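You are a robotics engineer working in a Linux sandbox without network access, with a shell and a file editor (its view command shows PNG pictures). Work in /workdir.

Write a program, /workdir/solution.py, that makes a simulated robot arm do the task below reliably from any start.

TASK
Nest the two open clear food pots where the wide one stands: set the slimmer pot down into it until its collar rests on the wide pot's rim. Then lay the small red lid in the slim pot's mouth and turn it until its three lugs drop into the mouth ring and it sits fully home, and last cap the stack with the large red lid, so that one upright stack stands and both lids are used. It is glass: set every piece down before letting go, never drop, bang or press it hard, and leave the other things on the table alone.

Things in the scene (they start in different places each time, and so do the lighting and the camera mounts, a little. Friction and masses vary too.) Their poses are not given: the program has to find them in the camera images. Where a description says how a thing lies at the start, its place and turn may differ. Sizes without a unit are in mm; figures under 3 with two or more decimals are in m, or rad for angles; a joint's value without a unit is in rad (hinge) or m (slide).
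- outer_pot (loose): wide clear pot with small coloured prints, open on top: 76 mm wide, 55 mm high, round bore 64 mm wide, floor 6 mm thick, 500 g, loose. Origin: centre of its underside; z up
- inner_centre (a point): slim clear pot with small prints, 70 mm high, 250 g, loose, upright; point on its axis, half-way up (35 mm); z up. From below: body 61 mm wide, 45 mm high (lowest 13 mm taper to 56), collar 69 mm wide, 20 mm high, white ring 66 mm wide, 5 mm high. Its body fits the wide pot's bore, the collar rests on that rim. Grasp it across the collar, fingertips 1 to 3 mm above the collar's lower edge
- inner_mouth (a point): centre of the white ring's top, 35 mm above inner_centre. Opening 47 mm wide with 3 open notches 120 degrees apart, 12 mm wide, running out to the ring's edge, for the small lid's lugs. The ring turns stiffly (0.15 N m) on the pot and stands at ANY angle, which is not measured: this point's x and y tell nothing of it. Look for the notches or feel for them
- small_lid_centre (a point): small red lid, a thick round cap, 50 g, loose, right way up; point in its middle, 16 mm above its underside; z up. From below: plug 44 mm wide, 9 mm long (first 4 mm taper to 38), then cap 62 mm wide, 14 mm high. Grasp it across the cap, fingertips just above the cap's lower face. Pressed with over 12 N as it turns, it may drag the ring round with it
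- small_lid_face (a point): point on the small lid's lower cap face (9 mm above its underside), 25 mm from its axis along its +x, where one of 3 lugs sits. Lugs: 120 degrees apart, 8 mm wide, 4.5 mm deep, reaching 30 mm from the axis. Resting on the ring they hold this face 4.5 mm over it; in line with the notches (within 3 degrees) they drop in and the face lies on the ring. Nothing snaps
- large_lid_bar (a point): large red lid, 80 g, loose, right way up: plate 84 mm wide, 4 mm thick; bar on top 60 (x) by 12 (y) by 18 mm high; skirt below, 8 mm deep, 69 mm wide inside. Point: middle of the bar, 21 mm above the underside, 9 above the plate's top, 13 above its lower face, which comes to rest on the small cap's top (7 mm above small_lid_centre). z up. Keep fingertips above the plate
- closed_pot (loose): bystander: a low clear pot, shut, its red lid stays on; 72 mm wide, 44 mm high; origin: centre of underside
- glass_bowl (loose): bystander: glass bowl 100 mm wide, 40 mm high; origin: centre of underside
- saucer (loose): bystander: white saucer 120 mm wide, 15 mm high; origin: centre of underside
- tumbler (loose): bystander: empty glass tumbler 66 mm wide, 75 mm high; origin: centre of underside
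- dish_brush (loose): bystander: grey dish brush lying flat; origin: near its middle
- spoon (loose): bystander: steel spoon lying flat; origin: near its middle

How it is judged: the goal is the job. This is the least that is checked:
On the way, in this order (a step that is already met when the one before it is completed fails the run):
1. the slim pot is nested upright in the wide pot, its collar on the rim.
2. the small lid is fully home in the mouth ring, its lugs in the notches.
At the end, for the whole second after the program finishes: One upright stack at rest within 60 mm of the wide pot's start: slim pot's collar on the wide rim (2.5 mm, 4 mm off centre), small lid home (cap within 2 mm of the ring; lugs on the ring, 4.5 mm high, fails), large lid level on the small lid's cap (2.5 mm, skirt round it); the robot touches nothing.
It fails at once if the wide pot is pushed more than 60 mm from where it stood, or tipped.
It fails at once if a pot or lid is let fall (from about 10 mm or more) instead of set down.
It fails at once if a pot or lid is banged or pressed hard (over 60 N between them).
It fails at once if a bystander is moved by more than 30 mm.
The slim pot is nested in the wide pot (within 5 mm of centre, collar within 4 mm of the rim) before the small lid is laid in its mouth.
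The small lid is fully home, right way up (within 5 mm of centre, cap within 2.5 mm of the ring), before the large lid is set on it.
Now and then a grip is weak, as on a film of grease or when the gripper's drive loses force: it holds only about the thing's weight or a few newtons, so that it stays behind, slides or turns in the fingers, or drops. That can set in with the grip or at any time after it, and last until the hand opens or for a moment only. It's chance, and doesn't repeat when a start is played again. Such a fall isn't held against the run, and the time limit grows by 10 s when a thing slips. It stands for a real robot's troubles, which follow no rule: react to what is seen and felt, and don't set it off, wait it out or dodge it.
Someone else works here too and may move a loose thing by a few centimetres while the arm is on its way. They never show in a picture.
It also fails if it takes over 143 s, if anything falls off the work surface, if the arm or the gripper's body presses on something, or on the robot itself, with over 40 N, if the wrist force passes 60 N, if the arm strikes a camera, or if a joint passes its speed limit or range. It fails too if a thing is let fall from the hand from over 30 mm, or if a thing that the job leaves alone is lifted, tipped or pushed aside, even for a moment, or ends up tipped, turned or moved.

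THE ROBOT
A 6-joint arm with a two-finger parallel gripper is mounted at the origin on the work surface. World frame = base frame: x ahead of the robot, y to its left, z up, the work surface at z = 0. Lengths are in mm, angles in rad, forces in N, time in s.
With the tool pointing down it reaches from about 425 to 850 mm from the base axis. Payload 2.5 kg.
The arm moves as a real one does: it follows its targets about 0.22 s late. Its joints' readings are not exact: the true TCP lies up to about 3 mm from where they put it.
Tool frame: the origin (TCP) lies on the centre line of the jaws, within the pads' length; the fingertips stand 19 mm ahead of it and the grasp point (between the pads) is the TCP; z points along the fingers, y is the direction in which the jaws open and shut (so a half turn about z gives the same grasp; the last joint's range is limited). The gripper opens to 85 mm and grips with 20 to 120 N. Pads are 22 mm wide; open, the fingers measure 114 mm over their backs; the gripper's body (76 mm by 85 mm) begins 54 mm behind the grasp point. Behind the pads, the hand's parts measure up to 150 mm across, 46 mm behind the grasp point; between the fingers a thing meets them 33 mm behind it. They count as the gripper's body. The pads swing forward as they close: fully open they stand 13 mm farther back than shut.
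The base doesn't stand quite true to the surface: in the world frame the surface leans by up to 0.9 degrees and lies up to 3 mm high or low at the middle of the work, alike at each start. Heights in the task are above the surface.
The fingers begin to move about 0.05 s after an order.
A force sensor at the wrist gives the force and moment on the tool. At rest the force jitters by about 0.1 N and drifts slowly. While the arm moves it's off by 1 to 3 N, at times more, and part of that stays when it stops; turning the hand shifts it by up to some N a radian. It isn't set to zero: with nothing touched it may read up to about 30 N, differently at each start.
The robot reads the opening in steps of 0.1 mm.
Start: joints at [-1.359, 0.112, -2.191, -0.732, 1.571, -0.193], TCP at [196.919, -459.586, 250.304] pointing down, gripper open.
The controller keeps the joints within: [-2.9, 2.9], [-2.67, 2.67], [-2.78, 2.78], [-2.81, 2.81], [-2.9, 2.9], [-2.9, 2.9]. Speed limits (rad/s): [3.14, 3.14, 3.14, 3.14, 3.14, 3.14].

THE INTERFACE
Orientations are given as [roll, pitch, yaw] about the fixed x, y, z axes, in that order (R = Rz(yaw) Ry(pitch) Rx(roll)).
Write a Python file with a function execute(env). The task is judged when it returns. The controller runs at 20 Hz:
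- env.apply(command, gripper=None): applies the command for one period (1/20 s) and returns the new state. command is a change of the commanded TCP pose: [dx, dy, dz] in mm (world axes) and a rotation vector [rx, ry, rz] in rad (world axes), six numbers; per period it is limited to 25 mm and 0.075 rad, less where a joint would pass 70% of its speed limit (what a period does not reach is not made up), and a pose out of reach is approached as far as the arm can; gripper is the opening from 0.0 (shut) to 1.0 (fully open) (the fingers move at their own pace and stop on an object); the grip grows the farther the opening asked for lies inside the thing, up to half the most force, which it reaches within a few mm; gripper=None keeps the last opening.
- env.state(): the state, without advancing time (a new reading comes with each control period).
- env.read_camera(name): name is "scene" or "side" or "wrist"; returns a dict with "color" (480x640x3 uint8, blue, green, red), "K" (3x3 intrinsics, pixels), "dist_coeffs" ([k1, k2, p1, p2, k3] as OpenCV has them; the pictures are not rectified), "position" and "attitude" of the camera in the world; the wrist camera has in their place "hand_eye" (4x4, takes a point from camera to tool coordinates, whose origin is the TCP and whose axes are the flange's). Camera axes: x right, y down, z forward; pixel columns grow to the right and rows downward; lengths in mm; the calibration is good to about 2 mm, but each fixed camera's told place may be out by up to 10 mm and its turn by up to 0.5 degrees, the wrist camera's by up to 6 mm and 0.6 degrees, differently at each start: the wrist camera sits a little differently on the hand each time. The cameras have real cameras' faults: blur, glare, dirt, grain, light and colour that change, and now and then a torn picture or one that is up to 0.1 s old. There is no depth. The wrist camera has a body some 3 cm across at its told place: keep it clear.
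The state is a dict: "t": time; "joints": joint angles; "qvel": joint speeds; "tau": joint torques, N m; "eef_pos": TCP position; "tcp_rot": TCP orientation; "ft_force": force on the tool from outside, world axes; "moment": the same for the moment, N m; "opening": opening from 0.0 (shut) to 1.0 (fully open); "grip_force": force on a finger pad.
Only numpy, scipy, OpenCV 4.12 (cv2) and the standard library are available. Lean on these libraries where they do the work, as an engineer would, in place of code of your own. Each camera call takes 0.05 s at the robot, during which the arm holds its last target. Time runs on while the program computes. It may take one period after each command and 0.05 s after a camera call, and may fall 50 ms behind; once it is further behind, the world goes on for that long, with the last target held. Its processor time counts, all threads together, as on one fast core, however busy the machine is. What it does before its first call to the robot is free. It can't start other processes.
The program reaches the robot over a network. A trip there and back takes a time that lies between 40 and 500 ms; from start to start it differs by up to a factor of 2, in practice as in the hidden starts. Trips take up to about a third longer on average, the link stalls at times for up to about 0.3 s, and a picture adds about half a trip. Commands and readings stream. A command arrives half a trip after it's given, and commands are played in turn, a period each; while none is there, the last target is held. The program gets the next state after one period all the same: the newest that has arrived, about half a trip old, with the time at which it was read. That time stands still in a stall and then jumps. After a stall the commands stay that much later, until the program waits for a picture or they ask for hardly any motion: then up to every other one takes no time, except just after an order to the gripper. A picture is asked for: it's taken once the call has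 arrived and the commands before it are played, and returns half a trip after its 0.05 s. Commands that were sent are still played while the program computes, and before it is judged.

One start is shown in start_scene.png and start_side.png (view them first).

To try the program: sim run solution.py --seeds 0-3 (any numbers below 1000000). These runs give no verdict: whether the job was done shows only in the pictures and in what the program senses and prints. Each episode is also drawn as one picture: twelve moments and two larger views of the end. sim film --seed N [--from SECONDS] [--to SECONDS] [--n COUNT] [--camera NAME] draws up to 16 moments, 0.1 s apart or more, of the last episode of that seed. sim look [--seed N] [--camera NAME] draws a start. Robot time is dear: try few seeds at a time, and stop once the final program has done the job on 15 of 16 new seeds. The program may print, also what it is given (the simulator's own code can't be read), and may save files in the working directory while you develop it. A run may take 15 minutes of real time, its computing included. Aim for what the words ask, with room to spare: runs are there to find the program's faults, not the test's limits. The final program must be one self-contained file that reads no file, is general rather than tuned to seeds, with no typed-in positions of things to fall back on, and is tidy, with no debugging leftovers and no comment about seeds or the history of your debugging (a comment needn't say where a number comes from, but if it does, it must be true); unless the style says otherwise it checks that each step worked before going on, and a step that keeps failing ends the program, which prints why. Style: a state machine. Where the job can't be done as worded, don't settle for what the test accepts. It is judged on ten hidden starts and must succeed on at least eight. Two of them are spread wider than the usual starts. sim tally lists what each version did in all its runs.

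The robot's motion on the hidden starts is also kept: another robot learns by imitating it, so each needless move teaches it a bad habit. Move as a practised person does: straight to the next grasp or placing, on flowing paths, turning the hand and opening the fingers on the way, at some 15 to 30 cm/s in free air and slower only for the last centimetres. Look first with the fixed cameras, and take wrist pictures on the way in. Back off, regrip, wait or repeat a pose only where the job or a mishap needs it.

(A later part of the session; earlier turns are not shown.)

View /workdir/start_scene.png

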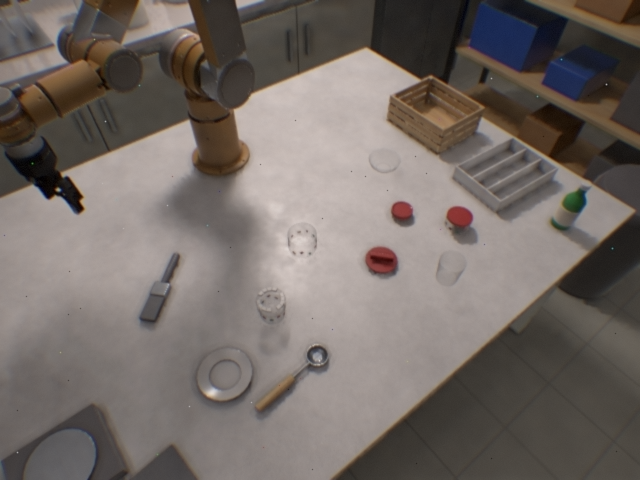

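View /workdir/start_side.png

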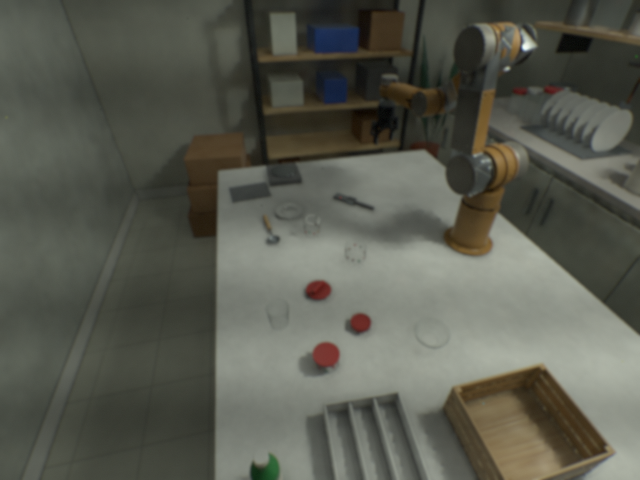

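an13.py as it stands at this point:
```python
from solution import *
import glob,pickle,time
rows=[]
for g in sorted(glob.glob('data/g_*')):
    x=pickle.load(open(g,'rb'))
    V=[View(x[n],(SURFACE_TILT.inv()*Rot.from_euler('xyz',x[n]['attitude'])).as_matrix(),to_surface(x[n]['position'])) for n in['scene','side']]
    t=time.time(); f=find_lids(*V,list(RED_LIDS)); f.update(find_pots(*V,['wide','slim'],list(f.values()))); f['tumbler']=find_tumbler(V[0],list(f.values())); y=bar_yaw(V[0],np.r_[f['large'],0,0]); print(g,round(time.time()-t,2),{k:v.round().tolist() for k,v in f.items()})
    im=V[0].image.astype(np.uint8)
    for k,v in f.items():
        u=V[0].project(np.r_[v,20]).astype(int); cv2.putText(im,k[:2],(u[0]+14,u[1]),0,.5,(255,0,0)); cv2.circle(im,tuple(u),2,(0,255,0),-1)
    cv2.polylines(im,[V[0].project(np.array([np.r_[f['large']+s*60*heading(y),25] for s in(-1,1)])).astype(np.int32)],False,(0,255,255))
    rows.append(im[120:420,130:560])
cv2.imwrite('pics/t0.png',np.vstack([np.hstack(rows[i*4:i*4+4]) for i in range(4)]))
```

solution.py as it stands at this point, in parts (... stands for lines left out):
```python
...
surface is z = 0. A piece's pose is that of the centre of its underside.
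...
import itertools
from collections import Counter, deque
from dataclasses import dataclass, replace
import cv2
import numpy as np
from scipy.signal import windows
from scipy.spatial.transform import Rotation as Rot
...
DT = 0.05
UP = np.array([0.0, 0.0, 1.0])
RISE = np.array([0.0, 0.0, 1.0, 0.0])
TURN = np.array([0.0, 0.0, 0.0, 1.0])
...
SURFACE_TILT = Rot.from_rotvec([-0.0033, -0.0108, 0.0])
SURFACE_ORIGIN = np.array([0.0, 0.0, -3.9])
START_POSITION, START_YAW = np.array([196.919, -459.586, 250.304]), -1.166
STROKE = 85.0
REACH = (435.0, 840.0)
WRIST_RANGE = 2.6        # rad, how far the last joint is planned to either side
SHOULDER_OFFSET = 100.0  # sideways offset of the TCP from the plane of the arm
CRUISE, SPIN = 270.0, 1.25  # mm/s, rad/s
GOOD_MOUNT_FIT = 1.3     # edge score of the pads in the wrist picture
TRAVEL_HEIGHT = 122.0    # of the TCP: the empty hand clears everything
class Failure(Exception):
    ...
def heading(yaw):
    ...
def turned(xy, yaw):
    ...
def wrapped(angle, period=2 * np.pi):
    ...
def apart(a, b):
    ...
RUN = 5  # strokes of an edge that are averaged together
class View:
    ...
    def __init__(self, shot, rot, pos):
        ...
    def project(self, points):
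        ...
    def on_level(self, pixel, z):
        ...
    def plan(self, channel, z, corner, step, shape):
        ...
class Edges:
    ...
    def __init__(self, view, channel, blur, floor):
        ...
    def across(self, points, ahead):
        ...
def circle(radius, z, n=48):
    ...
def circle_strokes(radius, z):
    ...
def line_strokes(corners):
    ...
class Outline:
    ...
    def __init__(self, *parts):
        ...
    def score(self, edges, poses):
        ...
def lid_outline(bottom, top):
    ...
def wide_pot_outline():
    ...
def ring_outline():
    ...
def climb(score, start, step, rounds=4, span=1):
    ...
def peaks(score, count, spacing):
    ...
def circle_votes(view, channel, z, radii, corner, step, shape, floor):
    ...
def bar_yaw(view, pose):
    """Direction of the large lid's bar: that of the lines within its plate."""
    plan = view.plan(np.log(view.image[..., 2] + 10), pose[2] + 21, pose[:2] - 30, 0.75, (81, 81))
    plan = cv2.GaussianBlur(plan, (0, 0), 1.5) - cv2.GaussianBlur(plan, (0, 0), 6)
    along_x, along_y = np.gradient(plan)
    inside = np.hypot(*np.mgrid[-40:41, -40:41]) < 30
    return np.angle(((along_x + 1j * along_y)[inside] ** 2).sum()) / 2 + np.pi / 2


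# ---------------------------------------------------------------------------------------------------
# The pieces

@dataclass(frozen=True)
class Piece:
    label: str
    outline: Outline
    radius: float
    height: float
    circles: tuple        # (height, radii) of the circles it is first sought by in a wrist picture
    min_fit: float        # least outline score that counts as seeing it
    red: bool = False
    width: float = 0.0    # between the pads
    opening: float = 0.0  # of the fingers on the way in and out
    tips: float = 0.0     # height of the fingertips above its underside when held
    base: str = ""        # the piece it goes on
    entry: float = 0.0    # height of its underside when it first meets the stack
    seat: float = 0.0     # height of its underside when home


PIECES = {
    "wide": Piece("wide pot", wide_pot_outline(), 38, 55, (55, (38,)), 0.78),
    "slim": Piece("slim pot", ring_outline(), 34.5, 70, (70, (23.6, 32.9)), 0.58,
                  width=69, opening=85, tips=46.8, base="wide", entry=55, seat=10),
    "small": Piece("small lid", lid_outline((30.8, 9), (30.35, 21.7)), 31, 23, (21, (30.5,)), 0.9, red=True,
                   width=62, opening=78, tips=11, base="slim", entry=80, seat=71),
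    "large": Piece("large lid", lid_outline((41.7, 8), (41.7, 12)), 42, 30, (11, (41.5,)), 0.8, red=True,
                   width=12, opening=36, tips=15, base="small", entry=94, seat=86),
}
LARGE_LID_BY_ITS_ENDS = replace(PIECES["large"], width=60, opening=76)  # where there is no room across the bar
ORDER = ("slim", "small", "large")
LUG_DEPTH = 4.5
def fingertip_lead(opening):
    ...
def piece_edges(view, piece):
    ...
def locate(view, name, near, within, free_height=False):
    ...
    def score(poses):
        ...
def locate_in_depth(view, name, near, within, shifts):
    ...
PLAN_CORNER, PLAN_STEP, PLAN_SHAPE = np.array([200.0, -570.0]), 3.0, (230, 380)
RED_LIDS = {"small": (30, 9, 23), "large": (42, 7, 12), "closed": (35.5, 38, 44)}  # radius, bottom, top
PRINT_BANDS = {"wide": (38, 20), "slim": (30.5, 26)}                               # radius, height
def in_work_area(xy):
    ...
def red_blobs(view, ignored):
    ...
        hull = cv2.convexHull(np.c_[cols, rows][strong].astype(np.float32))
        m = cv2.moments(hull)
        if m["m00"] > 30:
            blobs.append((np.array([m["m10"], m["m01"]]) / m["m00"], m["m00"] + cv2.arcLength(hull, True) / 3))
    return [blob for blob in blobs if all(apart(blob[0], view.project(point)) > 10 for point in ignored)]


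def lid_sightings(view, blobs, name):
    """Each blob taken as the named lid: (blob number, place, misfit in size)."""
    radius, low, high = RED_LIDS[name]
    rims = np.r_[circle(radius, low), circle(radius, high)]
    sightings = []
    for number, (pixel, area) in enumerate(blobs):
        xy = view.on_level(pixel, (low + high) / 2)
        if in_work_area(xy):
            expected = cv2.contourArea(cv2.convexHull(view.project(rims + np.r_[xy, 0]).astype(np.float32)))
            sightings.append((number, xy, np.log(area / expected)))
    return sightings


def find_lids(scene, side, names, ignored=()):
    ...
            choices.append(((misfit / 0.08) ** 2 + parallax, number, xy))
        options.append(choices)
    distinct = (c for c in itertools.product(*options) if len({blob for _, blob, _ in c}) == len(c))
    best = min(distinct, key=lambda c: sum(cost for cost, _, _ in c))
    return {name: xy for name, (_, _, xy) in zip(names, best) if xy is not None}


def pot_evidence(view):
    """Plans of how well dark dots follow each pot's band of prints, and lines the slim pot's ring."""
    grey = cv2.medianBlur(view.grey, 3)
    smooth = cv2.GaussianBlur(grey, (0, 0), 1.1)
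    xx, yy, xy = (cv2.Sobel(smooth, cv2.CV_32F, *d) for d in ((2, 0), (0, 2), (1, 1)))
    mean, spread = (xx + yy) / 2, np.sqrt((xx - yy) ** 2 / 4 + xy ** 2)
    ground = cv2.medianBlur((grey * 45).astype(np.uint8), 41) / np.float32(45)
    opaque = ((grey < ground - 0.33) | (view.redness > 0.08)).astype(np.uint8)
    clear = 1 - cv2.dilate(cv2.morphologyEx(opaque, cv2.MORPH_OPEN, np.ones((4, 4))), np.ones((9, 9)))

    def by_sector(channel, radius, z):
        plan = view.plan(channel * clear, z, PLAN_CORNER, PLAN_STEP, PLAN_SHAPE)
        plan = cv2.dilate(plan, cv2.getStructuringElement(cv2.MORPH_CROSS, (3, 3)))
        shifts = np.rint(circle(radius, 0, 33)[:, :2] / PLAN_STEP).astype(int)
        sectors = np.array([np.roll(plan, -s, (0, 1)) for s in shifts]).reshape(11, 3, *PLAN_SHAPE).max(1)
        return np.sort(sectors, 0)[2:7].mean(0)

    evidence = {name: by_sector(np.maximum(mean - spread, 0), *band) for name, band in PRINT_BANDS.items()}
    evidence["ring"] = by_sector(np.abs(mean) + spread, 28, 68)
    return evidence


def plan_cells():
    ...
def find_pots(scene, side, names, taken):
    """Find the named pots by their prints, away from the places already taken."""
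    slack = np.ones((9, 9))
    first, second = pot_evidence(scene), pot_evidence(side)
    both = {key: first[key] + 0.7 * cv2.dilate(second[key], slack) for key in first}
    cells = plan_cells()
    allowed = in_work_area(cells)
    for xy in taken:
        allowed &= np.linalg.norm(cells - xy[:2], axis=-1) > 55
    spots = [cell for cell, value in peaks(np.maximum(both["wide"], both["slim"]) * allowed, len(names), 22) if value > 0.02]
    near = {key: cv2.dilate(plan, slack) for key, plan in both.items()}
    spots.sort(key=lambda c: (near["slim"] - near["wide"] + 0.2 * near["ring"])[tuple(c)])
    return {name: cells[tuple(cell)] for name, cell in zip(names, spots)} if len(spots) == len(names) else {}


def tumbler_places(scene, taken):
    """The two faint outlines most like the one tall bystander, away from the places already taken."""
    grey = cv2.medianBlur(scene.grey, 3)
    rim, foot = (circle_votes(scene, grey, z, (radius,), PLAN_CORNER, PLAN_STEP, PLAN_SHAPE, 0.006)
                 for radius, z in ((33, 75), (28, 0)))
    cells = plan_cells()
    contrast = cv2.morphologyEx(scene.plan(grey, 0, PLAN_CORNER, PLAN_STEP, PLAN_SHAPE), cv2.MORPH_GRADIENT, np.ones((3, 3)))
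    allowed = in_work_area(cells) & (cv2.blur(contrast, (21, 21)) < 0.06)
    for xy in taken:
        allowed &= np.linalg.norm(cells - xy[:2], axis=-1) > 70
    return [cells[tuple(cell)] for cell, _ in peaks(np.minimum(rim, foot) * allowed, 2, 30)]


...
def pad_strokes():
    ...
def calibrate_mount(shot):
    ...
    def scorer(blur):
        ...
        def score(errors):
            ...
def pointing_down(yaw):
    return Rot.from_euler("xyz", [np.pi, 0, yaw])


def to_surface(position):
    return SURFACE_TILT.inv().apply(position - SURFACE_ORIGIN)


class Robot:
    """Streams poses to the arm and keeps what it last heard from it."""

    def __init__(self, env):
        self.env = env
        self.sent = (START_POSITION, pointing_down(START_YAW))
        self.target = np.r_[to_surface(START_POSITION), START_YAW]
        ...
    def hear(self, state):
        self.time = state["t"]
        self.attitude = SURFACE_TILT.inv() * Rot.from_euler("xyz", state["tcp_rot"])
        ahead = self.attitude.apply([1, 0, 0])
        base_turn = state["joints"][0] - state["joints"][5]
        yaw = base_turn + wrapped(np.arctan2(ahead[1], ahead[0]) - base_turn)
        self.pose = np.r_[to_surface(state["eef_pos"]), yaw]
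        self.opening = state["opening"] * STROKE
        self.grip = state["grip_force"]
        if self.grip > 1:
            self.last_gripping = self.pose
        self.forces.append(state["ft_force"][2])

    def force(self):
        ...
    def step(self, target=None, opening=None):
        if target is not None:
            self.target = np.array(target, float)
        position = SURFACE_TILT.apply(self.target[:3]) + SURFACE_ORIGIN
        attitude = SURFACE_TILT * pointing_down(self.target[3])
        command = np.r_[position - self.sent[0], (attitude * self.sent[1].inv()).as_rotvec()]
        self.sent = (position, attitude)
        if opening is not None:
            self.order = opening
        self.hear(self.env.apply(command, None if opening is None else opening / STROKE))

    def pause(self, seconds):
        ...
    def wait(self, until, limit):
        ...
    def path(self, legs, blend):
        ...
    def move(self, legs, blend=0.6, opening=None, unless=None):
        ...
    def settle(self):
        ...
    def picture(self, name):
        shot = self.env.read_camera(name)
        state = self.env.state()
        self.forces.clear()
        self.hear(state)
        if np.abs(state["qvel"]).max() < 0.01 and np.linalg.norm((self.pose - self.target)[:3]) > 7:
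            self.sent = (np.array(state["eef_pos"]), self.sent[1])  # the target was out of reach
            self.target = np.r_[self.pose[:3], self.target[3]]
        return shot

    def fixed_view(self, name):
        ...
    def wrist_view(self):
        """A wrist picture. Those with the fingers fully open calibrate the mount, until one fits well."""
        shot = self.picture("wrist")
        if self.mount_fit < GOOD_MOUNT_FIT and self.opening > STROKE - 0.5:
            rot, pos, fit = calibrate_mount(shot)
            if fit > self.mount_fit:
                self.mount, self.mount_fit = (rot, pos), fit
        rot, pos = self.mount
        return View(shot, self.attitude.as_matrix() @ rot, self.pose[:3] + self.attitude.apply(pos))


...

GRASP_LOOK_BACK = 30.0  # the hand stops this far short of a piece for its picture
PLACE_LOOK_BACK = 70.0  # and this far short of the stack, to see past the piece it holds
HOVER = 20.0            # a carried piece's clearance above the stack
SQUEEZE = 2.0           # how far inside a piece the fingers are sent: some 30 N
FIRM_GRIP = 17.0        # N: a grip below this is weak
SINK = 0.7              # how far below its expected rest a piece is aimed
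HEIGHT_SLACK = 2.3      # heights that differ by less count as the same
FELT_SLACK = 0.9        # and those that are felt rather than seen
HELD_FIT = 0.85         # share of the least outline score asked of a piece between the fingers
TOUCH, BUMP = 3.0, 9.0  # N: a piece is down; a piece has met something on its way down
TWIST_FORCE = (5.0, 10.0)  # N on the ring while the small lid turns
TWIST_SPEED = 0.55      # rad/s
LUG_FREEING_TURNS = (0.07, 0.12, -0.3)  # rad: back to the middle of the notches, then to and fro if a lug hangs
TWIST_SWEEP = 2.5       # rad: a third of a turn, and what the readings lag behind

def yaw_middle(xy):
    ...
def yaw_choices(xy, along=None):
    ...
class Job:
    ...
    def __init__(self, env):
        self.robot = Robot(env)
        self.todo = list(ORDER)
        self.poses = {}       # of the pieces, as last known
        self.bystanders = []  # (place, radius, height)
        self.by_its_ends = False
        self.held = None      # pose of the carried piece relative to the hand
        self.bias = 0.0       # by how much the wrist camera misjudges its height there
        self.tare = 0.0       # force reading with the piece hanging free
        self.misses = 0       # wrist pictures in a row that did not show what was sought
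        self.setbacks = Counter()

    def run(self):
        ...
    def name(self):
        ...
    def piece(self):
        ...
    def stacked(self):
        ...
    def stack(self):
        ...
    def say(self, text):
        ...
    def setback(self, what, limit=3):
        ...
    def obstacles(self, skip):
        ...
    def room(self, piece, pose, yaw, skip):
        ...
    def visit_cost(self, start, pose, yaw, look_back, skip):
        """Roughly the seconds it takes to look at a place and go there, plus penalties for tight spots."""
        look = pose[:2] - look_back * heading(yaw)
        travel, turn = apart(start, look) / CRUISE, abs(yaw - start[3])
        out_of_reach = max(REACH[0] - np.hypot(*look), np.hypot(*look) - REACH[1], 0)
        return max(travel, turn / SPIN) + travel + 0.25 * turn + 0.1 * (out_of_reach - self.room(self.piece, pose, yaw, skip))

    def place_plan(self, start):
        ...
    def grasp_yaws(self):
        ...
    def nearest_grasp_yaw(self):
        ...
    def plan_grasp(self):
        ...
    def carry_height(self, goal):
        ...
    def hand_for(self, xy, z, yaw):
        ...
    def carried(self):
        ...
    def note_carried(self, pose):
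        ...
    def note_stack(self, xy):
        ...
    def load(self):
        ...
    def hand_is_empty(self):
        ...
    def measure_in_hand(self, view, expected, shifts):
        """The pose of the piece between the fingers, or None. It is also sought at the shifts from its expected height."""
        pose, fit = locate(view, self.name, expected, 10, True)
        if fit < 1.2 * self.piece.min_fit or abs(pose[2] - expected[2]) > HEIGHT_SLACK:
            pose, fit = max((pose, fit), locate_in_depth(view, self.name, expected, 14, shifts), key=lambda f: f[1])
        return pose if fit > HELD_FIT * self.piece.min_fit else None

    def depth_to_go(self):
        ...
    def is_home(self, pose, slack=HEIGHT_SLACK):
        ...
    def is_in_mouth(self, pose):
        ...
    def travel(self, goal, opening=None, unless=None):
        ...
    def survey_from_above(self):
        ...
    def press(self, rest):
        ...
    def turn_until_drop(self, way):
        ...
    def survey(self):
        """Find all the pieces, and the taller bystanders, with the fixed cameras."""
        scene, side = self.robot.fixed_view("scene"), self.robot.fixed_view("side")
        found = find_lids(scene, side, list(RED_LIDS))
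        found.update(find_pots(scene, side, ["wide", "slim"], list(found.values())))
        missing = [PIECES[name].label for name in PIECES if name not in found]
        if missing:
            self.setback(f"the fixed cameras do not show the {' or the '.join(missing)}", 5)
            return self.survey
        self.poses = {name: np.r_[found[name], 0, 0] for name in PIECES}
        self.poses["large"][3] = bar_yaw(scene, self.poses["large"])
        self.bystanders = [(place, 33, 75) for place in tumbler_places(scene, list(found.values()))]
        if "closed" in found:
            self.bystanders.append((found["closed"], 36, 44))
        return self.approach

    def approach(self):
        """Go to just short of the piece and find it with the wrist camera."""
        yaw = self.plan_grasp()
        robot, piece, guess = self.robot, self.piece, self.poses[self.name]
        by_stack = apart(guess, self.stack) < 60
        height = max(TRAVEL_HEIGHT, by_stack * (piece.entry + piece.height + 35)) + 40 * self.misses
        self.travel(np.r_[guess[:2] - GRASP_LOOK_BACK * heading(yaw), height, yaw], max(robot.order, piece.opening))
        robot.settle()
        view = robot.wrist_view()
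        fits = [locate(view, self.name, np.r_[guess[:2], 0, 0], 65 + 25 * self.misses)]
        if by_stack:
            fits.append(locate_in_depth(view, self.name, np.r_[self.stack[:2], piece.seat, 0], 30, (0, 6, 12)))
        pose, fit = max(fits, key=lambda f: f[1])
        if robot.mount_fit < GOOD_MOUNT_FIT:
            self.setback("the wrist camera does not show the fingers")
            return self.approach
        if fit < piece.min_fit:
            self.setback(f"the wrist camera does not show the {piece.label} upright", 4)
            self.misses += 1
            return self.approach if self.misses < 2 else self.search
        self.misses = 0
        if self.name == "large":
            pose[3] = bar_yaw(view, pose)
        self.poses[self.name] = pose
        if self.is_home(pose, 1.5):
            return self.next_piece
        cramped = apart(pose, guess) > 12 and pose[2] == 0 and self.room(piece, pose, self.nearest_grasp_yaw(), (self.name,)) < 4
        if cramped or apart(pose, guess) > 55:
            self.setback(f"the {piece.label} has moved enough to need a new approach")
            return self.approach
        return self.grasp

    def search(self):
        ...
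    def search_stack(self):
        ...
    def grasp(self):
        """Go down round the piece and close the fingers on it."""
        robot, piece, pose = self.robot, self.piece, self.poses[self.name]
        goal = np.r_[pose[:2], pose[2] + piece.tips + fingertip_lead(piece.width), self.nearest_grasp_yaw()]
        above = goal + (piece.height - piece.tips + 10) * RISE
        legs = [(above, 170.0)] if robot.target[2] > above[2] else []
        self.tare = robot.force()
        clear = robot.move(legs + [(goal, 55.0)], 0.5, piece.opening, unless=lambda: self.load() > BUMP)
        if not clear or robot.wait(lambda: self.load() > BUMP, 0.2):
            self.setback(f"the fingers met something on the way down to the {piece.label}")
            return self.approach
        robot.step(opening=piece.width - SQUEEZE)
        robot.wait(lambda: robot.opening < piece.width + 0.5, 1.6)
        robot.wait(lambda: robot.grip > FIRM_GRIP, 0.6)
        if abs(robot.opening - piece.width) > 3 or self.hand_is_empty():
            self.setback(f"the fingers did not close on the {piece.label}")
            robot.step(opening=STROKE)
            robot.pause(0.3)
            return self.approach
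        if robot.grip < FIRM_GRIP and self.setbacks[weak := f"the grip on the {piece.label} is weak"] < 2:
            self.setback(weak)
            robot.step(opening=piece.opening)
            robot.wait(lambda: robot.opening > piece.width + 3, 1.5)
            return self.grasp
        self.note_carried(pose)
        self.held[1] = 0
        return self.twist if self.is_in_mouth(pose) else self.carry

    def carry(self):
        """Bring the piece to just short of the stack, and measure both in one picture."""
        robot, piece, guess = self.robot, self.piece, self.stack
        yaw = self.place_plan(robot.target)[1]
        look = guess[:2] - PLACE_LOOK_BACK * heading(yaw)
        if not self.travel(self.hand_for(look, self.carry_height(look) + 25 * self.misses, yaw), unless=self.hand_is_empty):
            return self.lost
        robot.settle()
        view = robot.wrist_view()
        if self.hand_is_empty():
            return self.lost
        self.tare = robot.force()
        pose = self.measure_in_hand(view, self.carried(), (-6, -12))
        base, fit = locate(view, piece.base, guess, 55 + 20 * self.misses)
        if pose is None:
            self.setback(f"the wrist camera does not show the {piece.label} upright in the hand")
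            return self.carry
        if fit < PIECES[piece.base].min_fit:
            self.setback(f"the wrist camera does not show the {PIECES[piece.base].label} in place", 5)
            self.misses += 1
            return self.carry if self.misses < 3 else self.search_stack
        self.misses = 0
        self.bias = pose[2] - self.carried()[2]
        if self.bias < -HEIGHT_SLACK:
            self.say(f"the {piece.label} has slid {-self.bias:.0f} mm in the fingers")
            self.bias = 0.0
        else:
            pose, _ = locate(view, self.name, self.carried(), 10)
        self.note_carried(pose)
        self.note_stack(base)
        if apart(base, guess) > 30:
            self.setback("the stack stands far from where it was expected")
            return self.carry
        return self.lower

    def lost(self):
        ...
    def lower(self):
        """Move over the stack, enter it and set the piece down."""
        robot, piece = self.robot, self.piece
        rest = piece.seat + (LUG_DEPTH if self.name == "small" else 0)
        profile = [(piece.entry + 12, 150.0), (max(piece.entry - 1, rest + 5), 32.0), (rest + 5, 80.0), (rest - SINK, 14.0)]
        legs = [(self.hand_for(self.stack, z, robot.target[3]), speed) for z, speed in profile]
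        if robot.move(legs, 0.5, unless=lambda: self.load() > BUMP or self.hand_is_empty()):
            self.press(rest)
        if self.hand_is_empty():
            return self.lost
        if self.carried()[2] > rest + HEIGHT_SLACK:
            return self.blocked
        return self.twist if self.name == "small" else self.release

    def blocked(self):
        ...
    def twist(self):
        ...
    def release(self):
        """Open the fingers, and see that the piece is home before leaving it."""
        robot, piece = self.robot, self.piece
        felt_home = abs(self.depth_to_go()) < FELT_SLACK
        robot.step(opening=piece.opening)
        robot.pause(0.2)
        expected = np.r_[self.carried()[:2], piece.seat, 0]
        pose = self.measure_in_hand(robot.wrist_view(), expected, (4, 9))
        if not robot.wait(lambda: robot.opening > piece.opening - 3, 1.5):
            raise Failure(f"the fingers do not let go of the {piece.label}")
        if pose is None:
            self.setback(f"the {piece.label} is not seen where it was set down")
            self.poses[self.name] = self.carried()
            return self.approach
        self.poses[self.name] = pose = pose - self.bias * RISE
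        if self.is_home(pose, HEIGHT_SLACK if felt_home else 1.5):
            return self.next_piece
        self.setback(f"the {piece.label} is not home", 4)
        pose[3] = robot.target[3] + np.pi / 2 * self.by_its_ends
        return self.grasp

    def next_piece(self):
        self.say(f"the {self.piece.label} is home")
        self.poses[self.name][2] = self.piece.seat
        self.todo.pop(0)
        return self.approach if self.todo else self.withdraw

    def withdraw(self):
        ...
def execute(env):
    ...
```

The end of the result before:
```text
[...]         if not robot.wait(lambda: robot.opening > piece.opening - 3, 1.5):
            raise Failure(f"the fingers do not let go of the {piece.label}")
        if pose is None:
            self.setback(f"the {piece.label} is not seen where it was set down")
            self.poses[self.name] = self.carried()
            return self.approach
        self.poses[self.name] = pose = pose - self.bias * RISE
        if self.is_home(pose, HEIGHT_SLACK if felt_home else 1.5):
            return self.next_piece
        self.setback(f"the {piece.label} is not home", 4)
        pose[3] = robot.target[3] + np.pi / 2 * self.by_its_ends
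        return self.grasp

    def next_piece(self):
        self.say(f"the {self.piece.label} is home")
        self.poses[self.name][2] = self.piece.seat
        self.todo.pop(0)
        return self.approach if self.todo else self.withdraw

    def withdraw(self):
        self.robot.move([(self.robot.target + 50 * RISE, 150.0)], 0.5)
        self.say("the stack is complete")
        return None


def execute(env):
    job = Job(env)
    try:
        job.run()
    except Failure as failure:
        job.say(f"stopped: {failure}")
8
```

```bash
cd /workdir; python3 - <<'E'
s=open('/workdir/solution.py').read()
def rep(a,b):
    global s
    assert s.count(a)==1,(s.count(a),a); s=s.replace(a,b)
def between(a,b,new):
    global s
    i=s.index(a); j=s.index(b,i); s=s[:i]+new+s[j:]
between("def lid_sightings(","def pot_evidence",'''def lid_sightings(view, blobs, name, size_bias, size_spread):
    """Each blob taken as the named lid: (cost of its misfit in size, place)."""
    radius, low, high = RED_LIDS[name]
    rims = np.r_[circle(radius, low), circle(radius, high)]
    sightings = []
    for pixel, area in blobs:
        xy = view.on_level(pixel, (low + high) / 2)
        if in_work_area(xy):
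            expected = cv2.contourArea(cv2.convexHull(view.project(rims + np.r_[xy, 0]).astype(np.float32)))
            sightings.append((((np.log(area / expected) - size_bias) / size_spread) ** 2, xy))
    return sightings


def find_lids(scene, side, names, ignored=()):
    """Give each lid the red blob that suits it in size and in parallax, by choice from the sharper scene camera."""
    scene_blobs, side_blobs = red_blobs(scene, ignored), red_blobs(side, ignored)
    unseen, unconfirmed = 14.0, 6.0
    options = []
    for name in names:
        sharp = lid_sightings(scene, scene_blobs, name, 0.0, 0.08)
        blurred = lid_sightings(side, side_blobs, name, -0.08, 0.15)
        choices = [(unseen, None)]
        for firsts, seconds, handicap in ((sharp, blurred, 0), (blurred, sharp, 3)):
            for cost, xy in firsts:
                cost += handicap + min([(apart(xy, other) / 14) ** 2 + c for c, other in seconds] + [unconfirmed])
                if cost < unseen:
                    choices.append((cost, xy))
        options.append(choices)

    def distinct(choice):
        places = [xy for _, xy in choice if xy is not None]
        return all(apart(a, b) > 72 for a, b in itertools.combinations(places, 2))

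    best = min(filter(distinct, itertools.product(*options)), key=lambda choice: sum(cost for cost, _ in choice))
    return {name: xy for name, (_, xy) in zip(names, best) if xy is not None}


''')
rep('''    spots = [cell for cell, value in peaks(np.maximum(both["wide"], both["slim"]) * allowed, len(names), 22) if value > 0.02]
''','''    either = np.maximum(both["wide"], both["slim"]) * allowed
    spots = [cell for cell, value in peaks(either, len(names), 22) if value > 0.015]
''')
rep('''    """Find the named pots by their prints, away from the places already taken."""''','''    """Find the named pots, wider first, by their prints, away from the places already taken."""''')
rep('''    contrast = cv2.morphologyEx(scene.plan(grey, 0, PLAN_CORNER, PLAN_STEP, PLAN_SHAPE), cv2.MORPH_GRADIENT, np.ones((3, 3)))
''','''    table = scene.plan(grey, 0, PLAN_CORNER, PLAN_STEP, PLAN_SHAPE)
    contrast = cv2.morphologyEx(table, cv2.MORPH_GRADIENT, np.ones((3, 3)))
''')
rep("(30.35, 21.7)","(30.3, 22)")
between("        state = self.env.state()\n","        return shot",'''        self.forces.clear()
        self.hear(self.env.state())
''')
rep('''        self.time = state["t"]
''','''        self.time = state["t"]
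        self.still = np.abs(state["qvel"]).max() < 0.01
''')
rep('''        shot = self.picture("wrist")
''','''        shot = self.picture("wrist")
        if self.still and np.linalg.norm((self.pose - self.target)[:3]) > 4:  # the target was out of reach
            self.target = np.r_[self.pose[:3], self.target[3]]
            self.sent = (to_base(self.target[:3]), self.sent[1])
''')
rep("SURFACE_TILT.apply(self.target[:3]) + SURFACE_ORIGIN","to_base(self.target[:3])")
rep('''class Robot:''','''def to_base(position):
    return SURFACE_TILT.apply(position) + SURFACE_ORIGIN


class Robot:''')
between("        self.bias = pose[2] - self.carried()[2]","        self.note_stack(base)",'''        misfit = pose[2] - self.carried()[2]
        self.bias = np.clip(misfit, -1, 1)
        if misfit < -HEIGHT_SLACK:
            self.say(f"the {piece.label} has slid about {-misfit:.0f} mm in the fingers")
        self.note_carried(locate(view, self.name, pose - self.bias * RISE, 10)[0])
''')
rep('''        self.held[1] = 0
''','''        self.held[1], self.bias = 0, 0.0  # the jaws centre it
''')
rep('''        self.by_its_ends = False
''','''        self.closed_pot = None\n        self.by_its_ends = False  # whether the large lid's bar is to be held that way
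''')
rep('''        if "closed" in found:
            self.bystanders.append((found["closed"], 36, 44))
''','''        self.closed_pot = found.get("closed")
        if self.closed_pot is not None:
            self.bystanders.append((self.closed_pot, 36, 44))
''')
rep('''        if fit < piece.min_fit:
            self.setback(f"the wrist camera does not show the {piece.label} upright", 4)''','''        if fit < piece.min_fit or (self.closed_pot is not None and apart(pose, self.closed_pot) < 45):
            self.setback(f"the wrist camera does not show the {piece.label} upright", 4)''')
rep('''        cramped = apart(pose, guess) > 12 and pose[2] == 0 and self.room(piece, pose, self.nearest_grasp_yaw(), (self.name,)) < 4
        if cramped or apart(pose, guess) > 55:
''','''        cramped = pose[2] == 0 and self.room(piece, pose, self.nearest_grasp_yaw(), (self.name,)) < 4
        if apart(pose, guess) > (12 if cramped else 55):
''')
rep('''        self.travel(np.r_[guess[:2] - GRASP_LOOK_BACK * heading(yaw), height, yaw], max(robot.order, piece.opening))
''','''        look = guess[:2] - GRASP_LOOK_BACK * heading(yaw)
        self.travel(np.r_[look, height, yaw], max(robot.order, piece.opening))
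''')
rep('''        if not self.travel(self.hand_for(look, self.carry_height(look) + 25 * self.misses, yaw), unless=self.hand_is_empty):
''','''        height = self.carry_height(look) + 25 * self.misses
        if not self.travel(self.hand_for(look, height, yaw), unless=self.hand_is_empty):
''')
rep('''        profile = [(piece.entry + 12, 150.0), (max(piece.entry - 1, rest + 5), 32.0), (rest + 5, 80.0), (rest - SINK, 14.0)]
''','''        profile = [(piece.entry + 12, 150.0), (max(piece.entry - 1, rest + 5), 32.0),
                   (rest + 5, 80.0), (rest - SINK, 14.0)]
''')
rep('''"""The pose of the piece between the fingers, or None. It is also sought at the shifts from its expected height."""''','''"""The pose of the piece between the fingers, or None. If in doubt it is sought at shifted heights too."""''')
rep('''        return max(travel, turn / SPIN) + travel + 0.25 * turn + 0.1 * (out_of_reach - self.room(self.piece, pose, yaw, skip))
''','''        room = self.room(self.piece, pose, yaw, skip)
        return max(travel, turn / SPIN) + travel + 0.25 * turn + 0.1 * (out_of_reach - room)
''')
rep('''        felt_home = abs(self.depth_to_go()) < FELT_SLACK
''','''        felt = self.depth_to_go()
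''')
rep('''        if self.is_home(pose, HEIGHT_SLACK if felt_home else 1.5):
''','''        self.say(f"the {piece.label} is down: felt {felt:+.1f} mm, seen {pose[2] - piece.seat:+.1f} mm from its seat, "
                 f"{apart(pose, self.stack):.1f} mm from where the stack was seen")
        if self.is_home(pose, HEIGHT_SLACK if abs(felt) < FELT_SLACK else SEEN_SLACK):
''')
rep("self.is_home(pose, 1.5)","self.is_home(pose, SEEN_SLACK)")
rep('''        self.say(f"the {self.piece.label} is home")
''','')
between("HEIGHT_SLACK = 2.3","HELD_FIT =",'''FELT_SLACK = 0.9        # a piece is home if it is felt this near its seat
HEIGHT_SLACK = 2.3      # and seen this near,
SEEN_SLACK = 1.5        # or only seen, but this near
''')
rep('''        self.travel(np.r_[look, height, yaw]''','''        self.travel(np.r_[look, height, yaw]''')
open('/workdir/solution.py','w').write(s)
E
awk 'length>120' solution.py
sed -i "s/f\['tumbler'\]=find_tumbler(V\[0\],list(f.values()))/pass/" an13.py; python3 an13.py | cut -c1-170
python3 - <<'E'
# merged-blob check: paint a red bridge between the large lid and the closed pot in the scene picture
import sys; sys.path.insert(0,'/workdir')
from solution import *
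import pickle
for k in ['52355','52866','70152']:
    x=pickle.load(open('/workdir/data/g_%s.pkl'%k,'rb'))
    mk=lambda n:View(x[n],(SURFACE_TILT.inv()*Rot.from_euler('xyz',x[n]['attitude'])).as_matrix(),to_surface(x[n]['position']))
    a=mk('scene'); f=find_lids(a,mk('side'),list(RED_LIDS))
    x['scene']['color']=cv2.line(x['scene']['color'].copy(),*[tuple(a.project(np.r_[f[n],z]).astype(int).tolist()) for n,z in(('large',10),('closed',40))],(50,50,170),6)
    g=find_lids(mk('scene'),mk('side'),list(RED_LIDS)); print({n:round(apart(f[n],g[n])) if n in g else None for n in f})
E
sed -n '/^# The robot/,/    # -- sensing/p' solution.py
```

```text
data/g_27720.pkl 0.18 {'small': [499.0, -174.0], 'large': [452.0, 194.0], 'closed': [713.0, 343.0], 'wide': [506.0, 33.0], 'slim': [695.0, 57.0]}
data/g_28336.pkl 0.13 {'small': [413.0, 181.0], 'large': [437.0, -116.0], 'closed': [698.0, 330.0], 'wide': [449.0, 39.0], 'slim': [554.0, -117.0]}
data/g_34164.pkl 0.11 {'small': [559.0, 140.0], 'large': [571.0, -92.0], 'closed': [651.0, 390.0], 'wide': [467.0, 87.0], 'slim': [455.0, -138.0]}
data/g_35092.pkl 0.13 {'small': [605.0, 186.0], 'large': [643.0, -62.0], 'closed': [668.0, 332.0], 'wide': [488.0, 135.0], 'slim': [599.0, -258.0]}
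data/g_36841.pkl 0.11 {'small': [602.0, 141.0], 'large': [454.0, 148.0], 'closed': [697.0, 368.0], 'wide': [482.0, -132.0], 'slim': [617.0, -150.0]}
data/g_37422.pkl 0.11 {'small': [700.0, 8.0], 'large': [532.0, 168.0], 'closed': [668.0, 345.0], 'wide': [599.0, -21.0], 'slim': [416.0, -165.0]}
data/g_39070.pkl 0.11 {'small': [669.0, -21.0], 'large': [553.0, -187.0], 'closed': [691.0, 404.0], 'wide': [575.0, 30.0], 'slim': [575.0, 213.0]}
data/g_39527.pkl 0.11 {'small': [471.0, -178.0], 'large': [678.0, 77.0], 'closed': [663.0, 401.0], 'wide': [578.0, -51.0], 'slim': [596.0, 135.0]}
data/g_40014.pkl 0.11 {'small': [606.0, 72.0], 'large': [582.0, -125.0], 'closed': [672.0, 332.0], 'wide': [491.0, 117.0], 'slim': [569.0, 264.0]}
data/g_42548.pkl 0.11 {'small': [563.0, 161.0], 'large': [610.0, -65.0], 'closed': [691.0, 349.0], 'wide': [413.0, 105.0], 'slim': [530.0, -231.0]}
data/g_49983.pkl 0.1 {'small': [673.0, 114.0], 'large': [504.0, -276.0], 'closed': [681.0, 360.0], 'wide': [485.0, -36.0], 'slim': [572.0, 117.0]}
data/g_51998.pkl 0.1 {'small': [716.0, -17.0], 'large': [561.0, 258.0], 'closed': [636.0, 333.0], 'wide': [593.0, -21.0], 'slim': [428.0, -270.0]}
data/g_52355.pkl 0.11 {'small': [603.0, -68.0], 'large': [563.0, 217.0], 'closed': [674.0, 357.0], 'wide': [491.0, 57.0], 'slim': [524.0, -219.0]}
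data/g_52866.pkl 0.1 {'small': [582.0, -282.0], 'large': [523.0, 251.0], 'closed': [715.0, 324.0], 'wide': [488.0, -93.0], 'slim': [653.0, 3.0]}
data/g_56530.pkl 0.1 {'small': [469.0, -148.0], 'large': [608.0, -1.0], 'closed': [668.0, 362.0], 'wide': [524.0, 126.0], 'slim': [371.0, 258.0]}
data/g_70152.pkl 0.1 {'small': [635.0, -56.0], 'large': [552.0, 183.0], 'closed': [663.0, 333.0], 'wide': [464.0, 24.0], 'slim': [530.0, -90.0]}
{'small': 0, 'large': 18, 'closed': 16}
{'small': 0, 'large': 7, 'closed': 8}
{'small': 0, 'large': 22, 'closed': 22}
# The robot

def pad_strokes():
    """The free edges of the two fully open pads, in the tool frame."""
    front, back, inner, tip = 10.4, -9.4, 42.25, 5.0
    one = np.concatenate([line_strokes(edge) for edge in (
        [[front, inner + 6, tip], [front, inner + 1.5, tip]],
        np.linspace([8, inner, tip], [-6, inner, tip], 4),
        np.linspace([back, inner, tip - 4], [back, inner, tip - 18], 4))])
    return np.r_[one, one[:, ::-1] * [1, -1, 1]].reshape(-1, 3)


def calibrate_mount(shot):
    """Shift and roll the wrist camera until the open pads lie where the picture shows them."""
    told = np.asarray(shot["hand_eye"], float)
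    rot, pos = told[:3, :3], told[:3, 3]
    view, pads = View(shot, rot, pos), pad_strokes()

    def scorer(blur):
        edges = Edges(view, view.image[..., 1], blur, 2.0)

        def score(errors):
            moved = (pads - pos - errors[:, None, :3]) @ Rot.from_rotvec(errors[:, 3:] * rot[:, 2]).as_matrix() + pos
            return edges.across(moved[:, 0::2], moved[:, 1::2]).mean(1)
        return score

    error, _ = climb(scorer(3.0), np.zeros(4), [2, 2, 2, 0], 1, 5)
    error, fit = climb(scorer(1.0), error, [0.8, 0.8, 1.6, 0.006], 5)
    return Rot.from_rotvec(error[3] * rot[:, 2]).as_matrix() @ rot, pos + error[:3], fit


def pointing_down(yaw):
    return Rot.from_euler("xyz", [np.pi, 0, yaw])


def to_surface(position):
    return SURFACE_TILT.inv().apply(position - SURFACE_ORIGIN)


def to_base(position):
    return SURFACE_TILT.apply(position) + SURFACE_ORIGIN


class Robot:
    """Streams poses to the arm and keeps what it last heard from it."""

    def __init__(self, env):
        self.env = env
        self.sent = (START_POSITION, pointing_down(START_YAW))
        self.target = np.r_[to_surface(START_POSITION), START_YAW]
        self.order = STROKE
        self.forces = deque(maxlen=3)
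        self.last_gripping = self.target
        self.mount, self.mount_fit = None, -np.inf
        self.hear(env.state())

    def hear(self, state):
        self.time = state["t"]
        self.still = np.abs(state["qvel"]).max() < 0.01
        self.attitude = SURFACE_TILT.inv() * Rot.from_euler("xyz", state["tcp_rot"])
        ahead = self.attitude.apply([1, 0, 0])
        base_turn = state["joints"][0] - state["joints"][5]
        yaw = base_turn + wrapped(np.arctan2(ahead[1], ahead[0]) - base_turn)
        self.pose = np.r_[to_surface(state["eef_pos"]), yaw]
        self.opening = state["opening"] * STROKE
        self.grip = state["grip_force"]
        if self.grip > 1:
            self.last_gripping = self.pose
        self.forces.append(state["ft_force"][2])

    def force(self):
        """The vertical force on the tool, not zeroed."""
        return float(np.median(self.forces))

    def step(self, target=None, opening=None):
        if target is not None:
            self.target = np.array(target, float)
        position = to_base(self.target[:3])
        attitude = SURFACE_TILT * pointing_down(self.target[3])
        command = np.r_[position - self.sent[0], (attitude * self.sent[1].inv()).as_rotvec()]
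        self.sent = (position, attitude)
        if opening is not None:
            self.order = opening
        self.hear(self.env.apply(command, None if opening is None else opening / STROKE))

    def pause(self, seconds):
        for _ in range(round(seconds / DT)):
            self.step()

    def wait(self, until, limit):
        """Hold still until the condition is met, or for at most limit seconds. Returns whether it was met."""
        for _ in range(round(limit / DT)):
            if until():
                return True
            self.step()
        return until()

    def path(self, legs, blend):
        """Poses, one per period, through the legs' (end pose, speed), with the corners rounded over blend seconds."""
        times, knots = [0.0], [self.target]
        for end, speed in legs:
            start = knots[-1]
            line = np.linspace(start, end, 21)
            radius = np.hypot(line[:, 0], line[:, 1])
            line[:, :2] *= np.maximum(min(REACH[0] + 10, radius[0], radius[-1]) / radius, 1)[:, None]
            run = np.linalg.norm(np.diff(line[:, :3], axis=0), axis=1)
            times.extend(times[-1] + np.cumsum(np.maximum(run / speed, abs(end[3] - start[3]) / 20 / SPIN) + 1e-6))
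            knots.extend(line[1:])
        window = windows.hann(int(round(blend / DT)) + 1)[1:-1]
        ticks = np.arange(2 - len(window), np.ceil(times[-1] / DT) + len(window)) * DT
        return np.column_stack([np.convolve(np.interp(ticks, times, axis), window / window.sum(), "valid")
                                for axis in np.transpose(knots)])

    def move(self, legs, blend=0.6, opening=None, unless=None):
        """Follow the legs. If unless() comes true on the way, brake and return False."""
        for number, pose in enumerate(self.path(legs, blend)):
            velocity = pose - self.target
            self.step(pose, opening if number == 0 else None)
            if unless is not None and unless():
                for share in (0.7, 0.4, 0.15):
                    self.step(self.target + share * velocity)
                return False
        return True

    def settle(self):
        """Give the lagging arm time to come to rest before the next call reaches it."""
        self.pause(0.25)
        self.wait(lambda: np.linalg.norm((self.pose - self.target) * [1, 1, 1, 100]) < 7, 1.5)

    def picture(self, name):
        shot = self.env.read_camera(name)
        self.forces.clear()
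        self.hear(self.env.state())
        return shot

    def fixed_view(self, name):
        shot = self.picture(name)
        rot = SURFACE_TILT.inv() * Rot.from_euler("xyz", shot["attitude"])
        return View(shot, rot.as_matrix(), to_surface(shot["position"]))

    def wrist_view(self):
        """A wrist picture. Those with the fingers fully open calibrate the mount, until one fits well."""
        shot = self.picture("wrist")
        if self.still and np.linalg.norm((self.pose - self.target)[:3]) > 4:  # the target was out of reach
            self.target = np.r_[self.pose[:3], self.target[3]]
            self.sent = (to_base(self.target[:3]), self.sent[1])
        if self.mount_fit < GOOD_MOUNT_FIT and self.opening > STROKE - 0.5:
            rot, pos, fit = calibrate_mount(shot)
            if fit > self.mount_fit:
                self.mount, self.mount_fit = (rot, pos), fit
        rot, pos = self.mount
        return View(shot, self.attitude.as_matrix() @ rot, self.pose[:3] + self.attitude.apply(pos))


# ---------------------------------------------------------------------------------------------------
# The job

GRASP_LOOK_BACK = 30.0  # the hand stops this far short of a piece for its picture
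PLACE_LOOK_BACK = 70.0  # and this far short of the stack, to see past the piece it holds
HOVER = 20.0            # a carried piece's clearance above the stack
SQUEEZE = 2.0           # how far inside a piece the fingers are sent: some 30 N
FIRM_GRIP = 17.0        # N: a grip below this is weak
SINK = 0.7              # how far below its expected rest a piece is aimed
FELT_SLACK = 0.9        # a piece is home if it is felt this near its seat
HEIGHT_SLACK = 2.3      # and seen this near,
SEEN_SLACK = 1.5        # or only seen, but this near
HELD_FIT = 0.85         # share of the least outline score asked of a piece between the fingers
TOUCH, BUMP = 3.0, 9.0  # N: a piece is down; a piece has met something on its way down
TWIST_FORCE = (5.0, 10.0)  # N on the ring while the small lid turns
TWIST_SPEED = 0.55      # rad/s
LUG_FREEING_TURNS = (0.07, 0.12, -0.3)  # rad: back to the middle of the notches, then to and fro if a lug hangs
TWIST_SWEEP = 2.5       # rad: a third of a turn, and what the readings lag behind


def yaw_middle(xy):
    """The hand yaw that centres the last joint at a place."""
    return np.arctan2(xy[1], xy[0]) - np.arcsin(SHOULDER_OFFSET / np.hypot(xy[0], xy[1]))


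def yaw_choices(xy, along=None):
    """Hand yaws the last joint allows at a place: any, or those in line with a given direction."""
    middle = yaw_middle(xy)
    if along is None:
        return middle + np.linspace(-WRIST_RANGE, WRIST_RANGE, 41)
    yaws = middle + wrapped(along - middle, np.pi) + np.array([-np.pi, 0, np.pi])
    return yaws[np.abs(yaws - middle) < WRIST_RANGE]


class Job:
    """The state machine. Each state is a method that returns the next one.

    survey, then for each piece: approach, grasp, carry, lower, (twist,) release; and withdraw.
    """

    def __init__(self, env):
        self.robot = Robot(env)
        self.todo = list(ORDER)
        self.poses = {}       # of the pieces, as last known
        self.bystanders = []  # (place, radius, height)
        self.closed_pot = None
        self.by_its_ends = False  # whether the large lid's bar is to be held that way
        self.held = None      # pose of the carried piece relative to the hand
        self.bias = 0.0       # by how much the wrist camera misjudges its height there
        self.tare = 0.0       # force reading with the piece hanging free
        self.misses = 0       # wrist pictures in a row that did not show what was sought
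        self.setbacks = Counter()

    def run(self):
        state = self.survey
        while state is not None:
            state = state()

    @property
    def name(self):
        return self.todo[0]

    @property
    def piece(self):
        return LARGE_LID_BY_ITS_ENDS if self.by_its_ends else PIECES[self.name]

    @property
    def stacked(self):
        return ("wide",) + ORDER[:ORDER.index(self.name)]

    @property
    def stack(self):
        return self.poses[self.piece.base]

    def say(self, text):
        print(f"{self.robot.time:5.1f} s  {text}")

    def setback(self, what, limit=3):
        self.setbacks[what] += 1
        if self.setbacks[what] > limit:
            raise Failure(f"{what}, {self.setbacks[what]} times")
        self.say(what)

    # -- planning

    def obstacles(self, skip):
        """(place, radius, top) of the known things but the named pieces."""
        return self.bystanders + [(pose, PIECES[name].radius, pose[2] + PIECES[name].height)
                                  for name, pose in self.poses.items() if name not in skip]

    def room(self, piece, pose, yaw, skip):
        """The least gap between other things and the open hand round a piece, up to 25 mm."""
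        gaps, tips = [25.0], pose[2] + piece.tips
        for place, radius, top in self.obstacles(skip):
            if top > tips - 8:
                along, across = np.abs(turned(place[:2] - pose[:2], -yaw))
                half_span = np.interp(top - tips, [20, 50], [piece.opening / 2 + 14.5, 75])
                gaps.append(np.hypot(max(along - 18, 0), max(across - half_span, 0)) - radius)
        return min(gaps)

    def visit_cost(self, start, pose, yaw, look_back, skip):
        """Roughly the seconds it takes to look at a place and go there, plus penalties for tight spots."""
        look = pose[:2] - look_back * heading(yaw)
        travel, turn = apart(start, look) / CRUISE, abs(yaw - start[3])
        out_of_reach = max(REACH[0] - np.hypot(*look), np.hypot(*look) - REACH[1], 0)
        room = self.room(self.piece, pose, yaw, skip)
        return max(travel, turn / SPIN) + travel + 0.25 * turn + 0.1 * (out_of_reach - room)

    def place_plan(self, start):
        """The best (cost, yaw) for bringing the piece to the stack."""
        seat = np.r_[self.stack[:2], self.piece.seat]
        return min((self.visit_cost(start, seat, yaw, PLACE_LOOK_BACK, self.stacked + (self.name,)), yaw)
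                   for yaw in yaw_choices(seat))

    def grasp_yaws(self):
        pose = self.poses[self.name]
        if self.name != "large":
            return yaw_choices(pose)[::2]
        return yaw_choices(pose, pose[3] + np.pi / 2 * self.by_its_ends)

    def nearest_grasp_yaw(self):
        yaw = self.robot.target[3]
        return min(self.grasp_yaws(), key=lambda choice: abs(choice - yaw)) if self.name == "large" else yaw

    def plan_grasp(self):
        """Choose how to hold the piece. Returns the yaw that is best for fetching and placing it taken together."""
        pose, skip = self.poses[self.name], (self.name,)
        if self.name == "large":
            across = self.room(PIECES["large"], pose, pose[3], skip)
            self.by_its_ends = across < min(8, self.room(LARGE_LID_BY_ITS_ENDS, pose, pose[3] + np.pi / 2, skip))
        return min(self.grasp_yaws(), key=lambda yaw: self.place_plan(np.r_[pose[:3], yaw])[0]
                   + self.visit_cost(self.robot.target, pose, yaw, GRASP_LOOK_BACK, skip))

    def carry_height(self, goal):
        """How high the piece's underside must go on the way to a place near the stack."""
        way = np.linspace(self.robot.target[:2], goal, 20)
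        tops = [top for place, radius, top in self.obstacles((self.name,))
                if np.linalg.norm(way - place[:2], axis=1).min() < radius + self.piece.radius + 20]
        return max(tops + [self.piece.entry]) + HOVER

    def hand_for(self, xy, z, yaw):
        """The hand pose that brings the carried piece to a place and height."""
        return np.r_[xy[:2] - turned(self.held, yaw), z - self.held[2], yaw]

    # -- sensing
```

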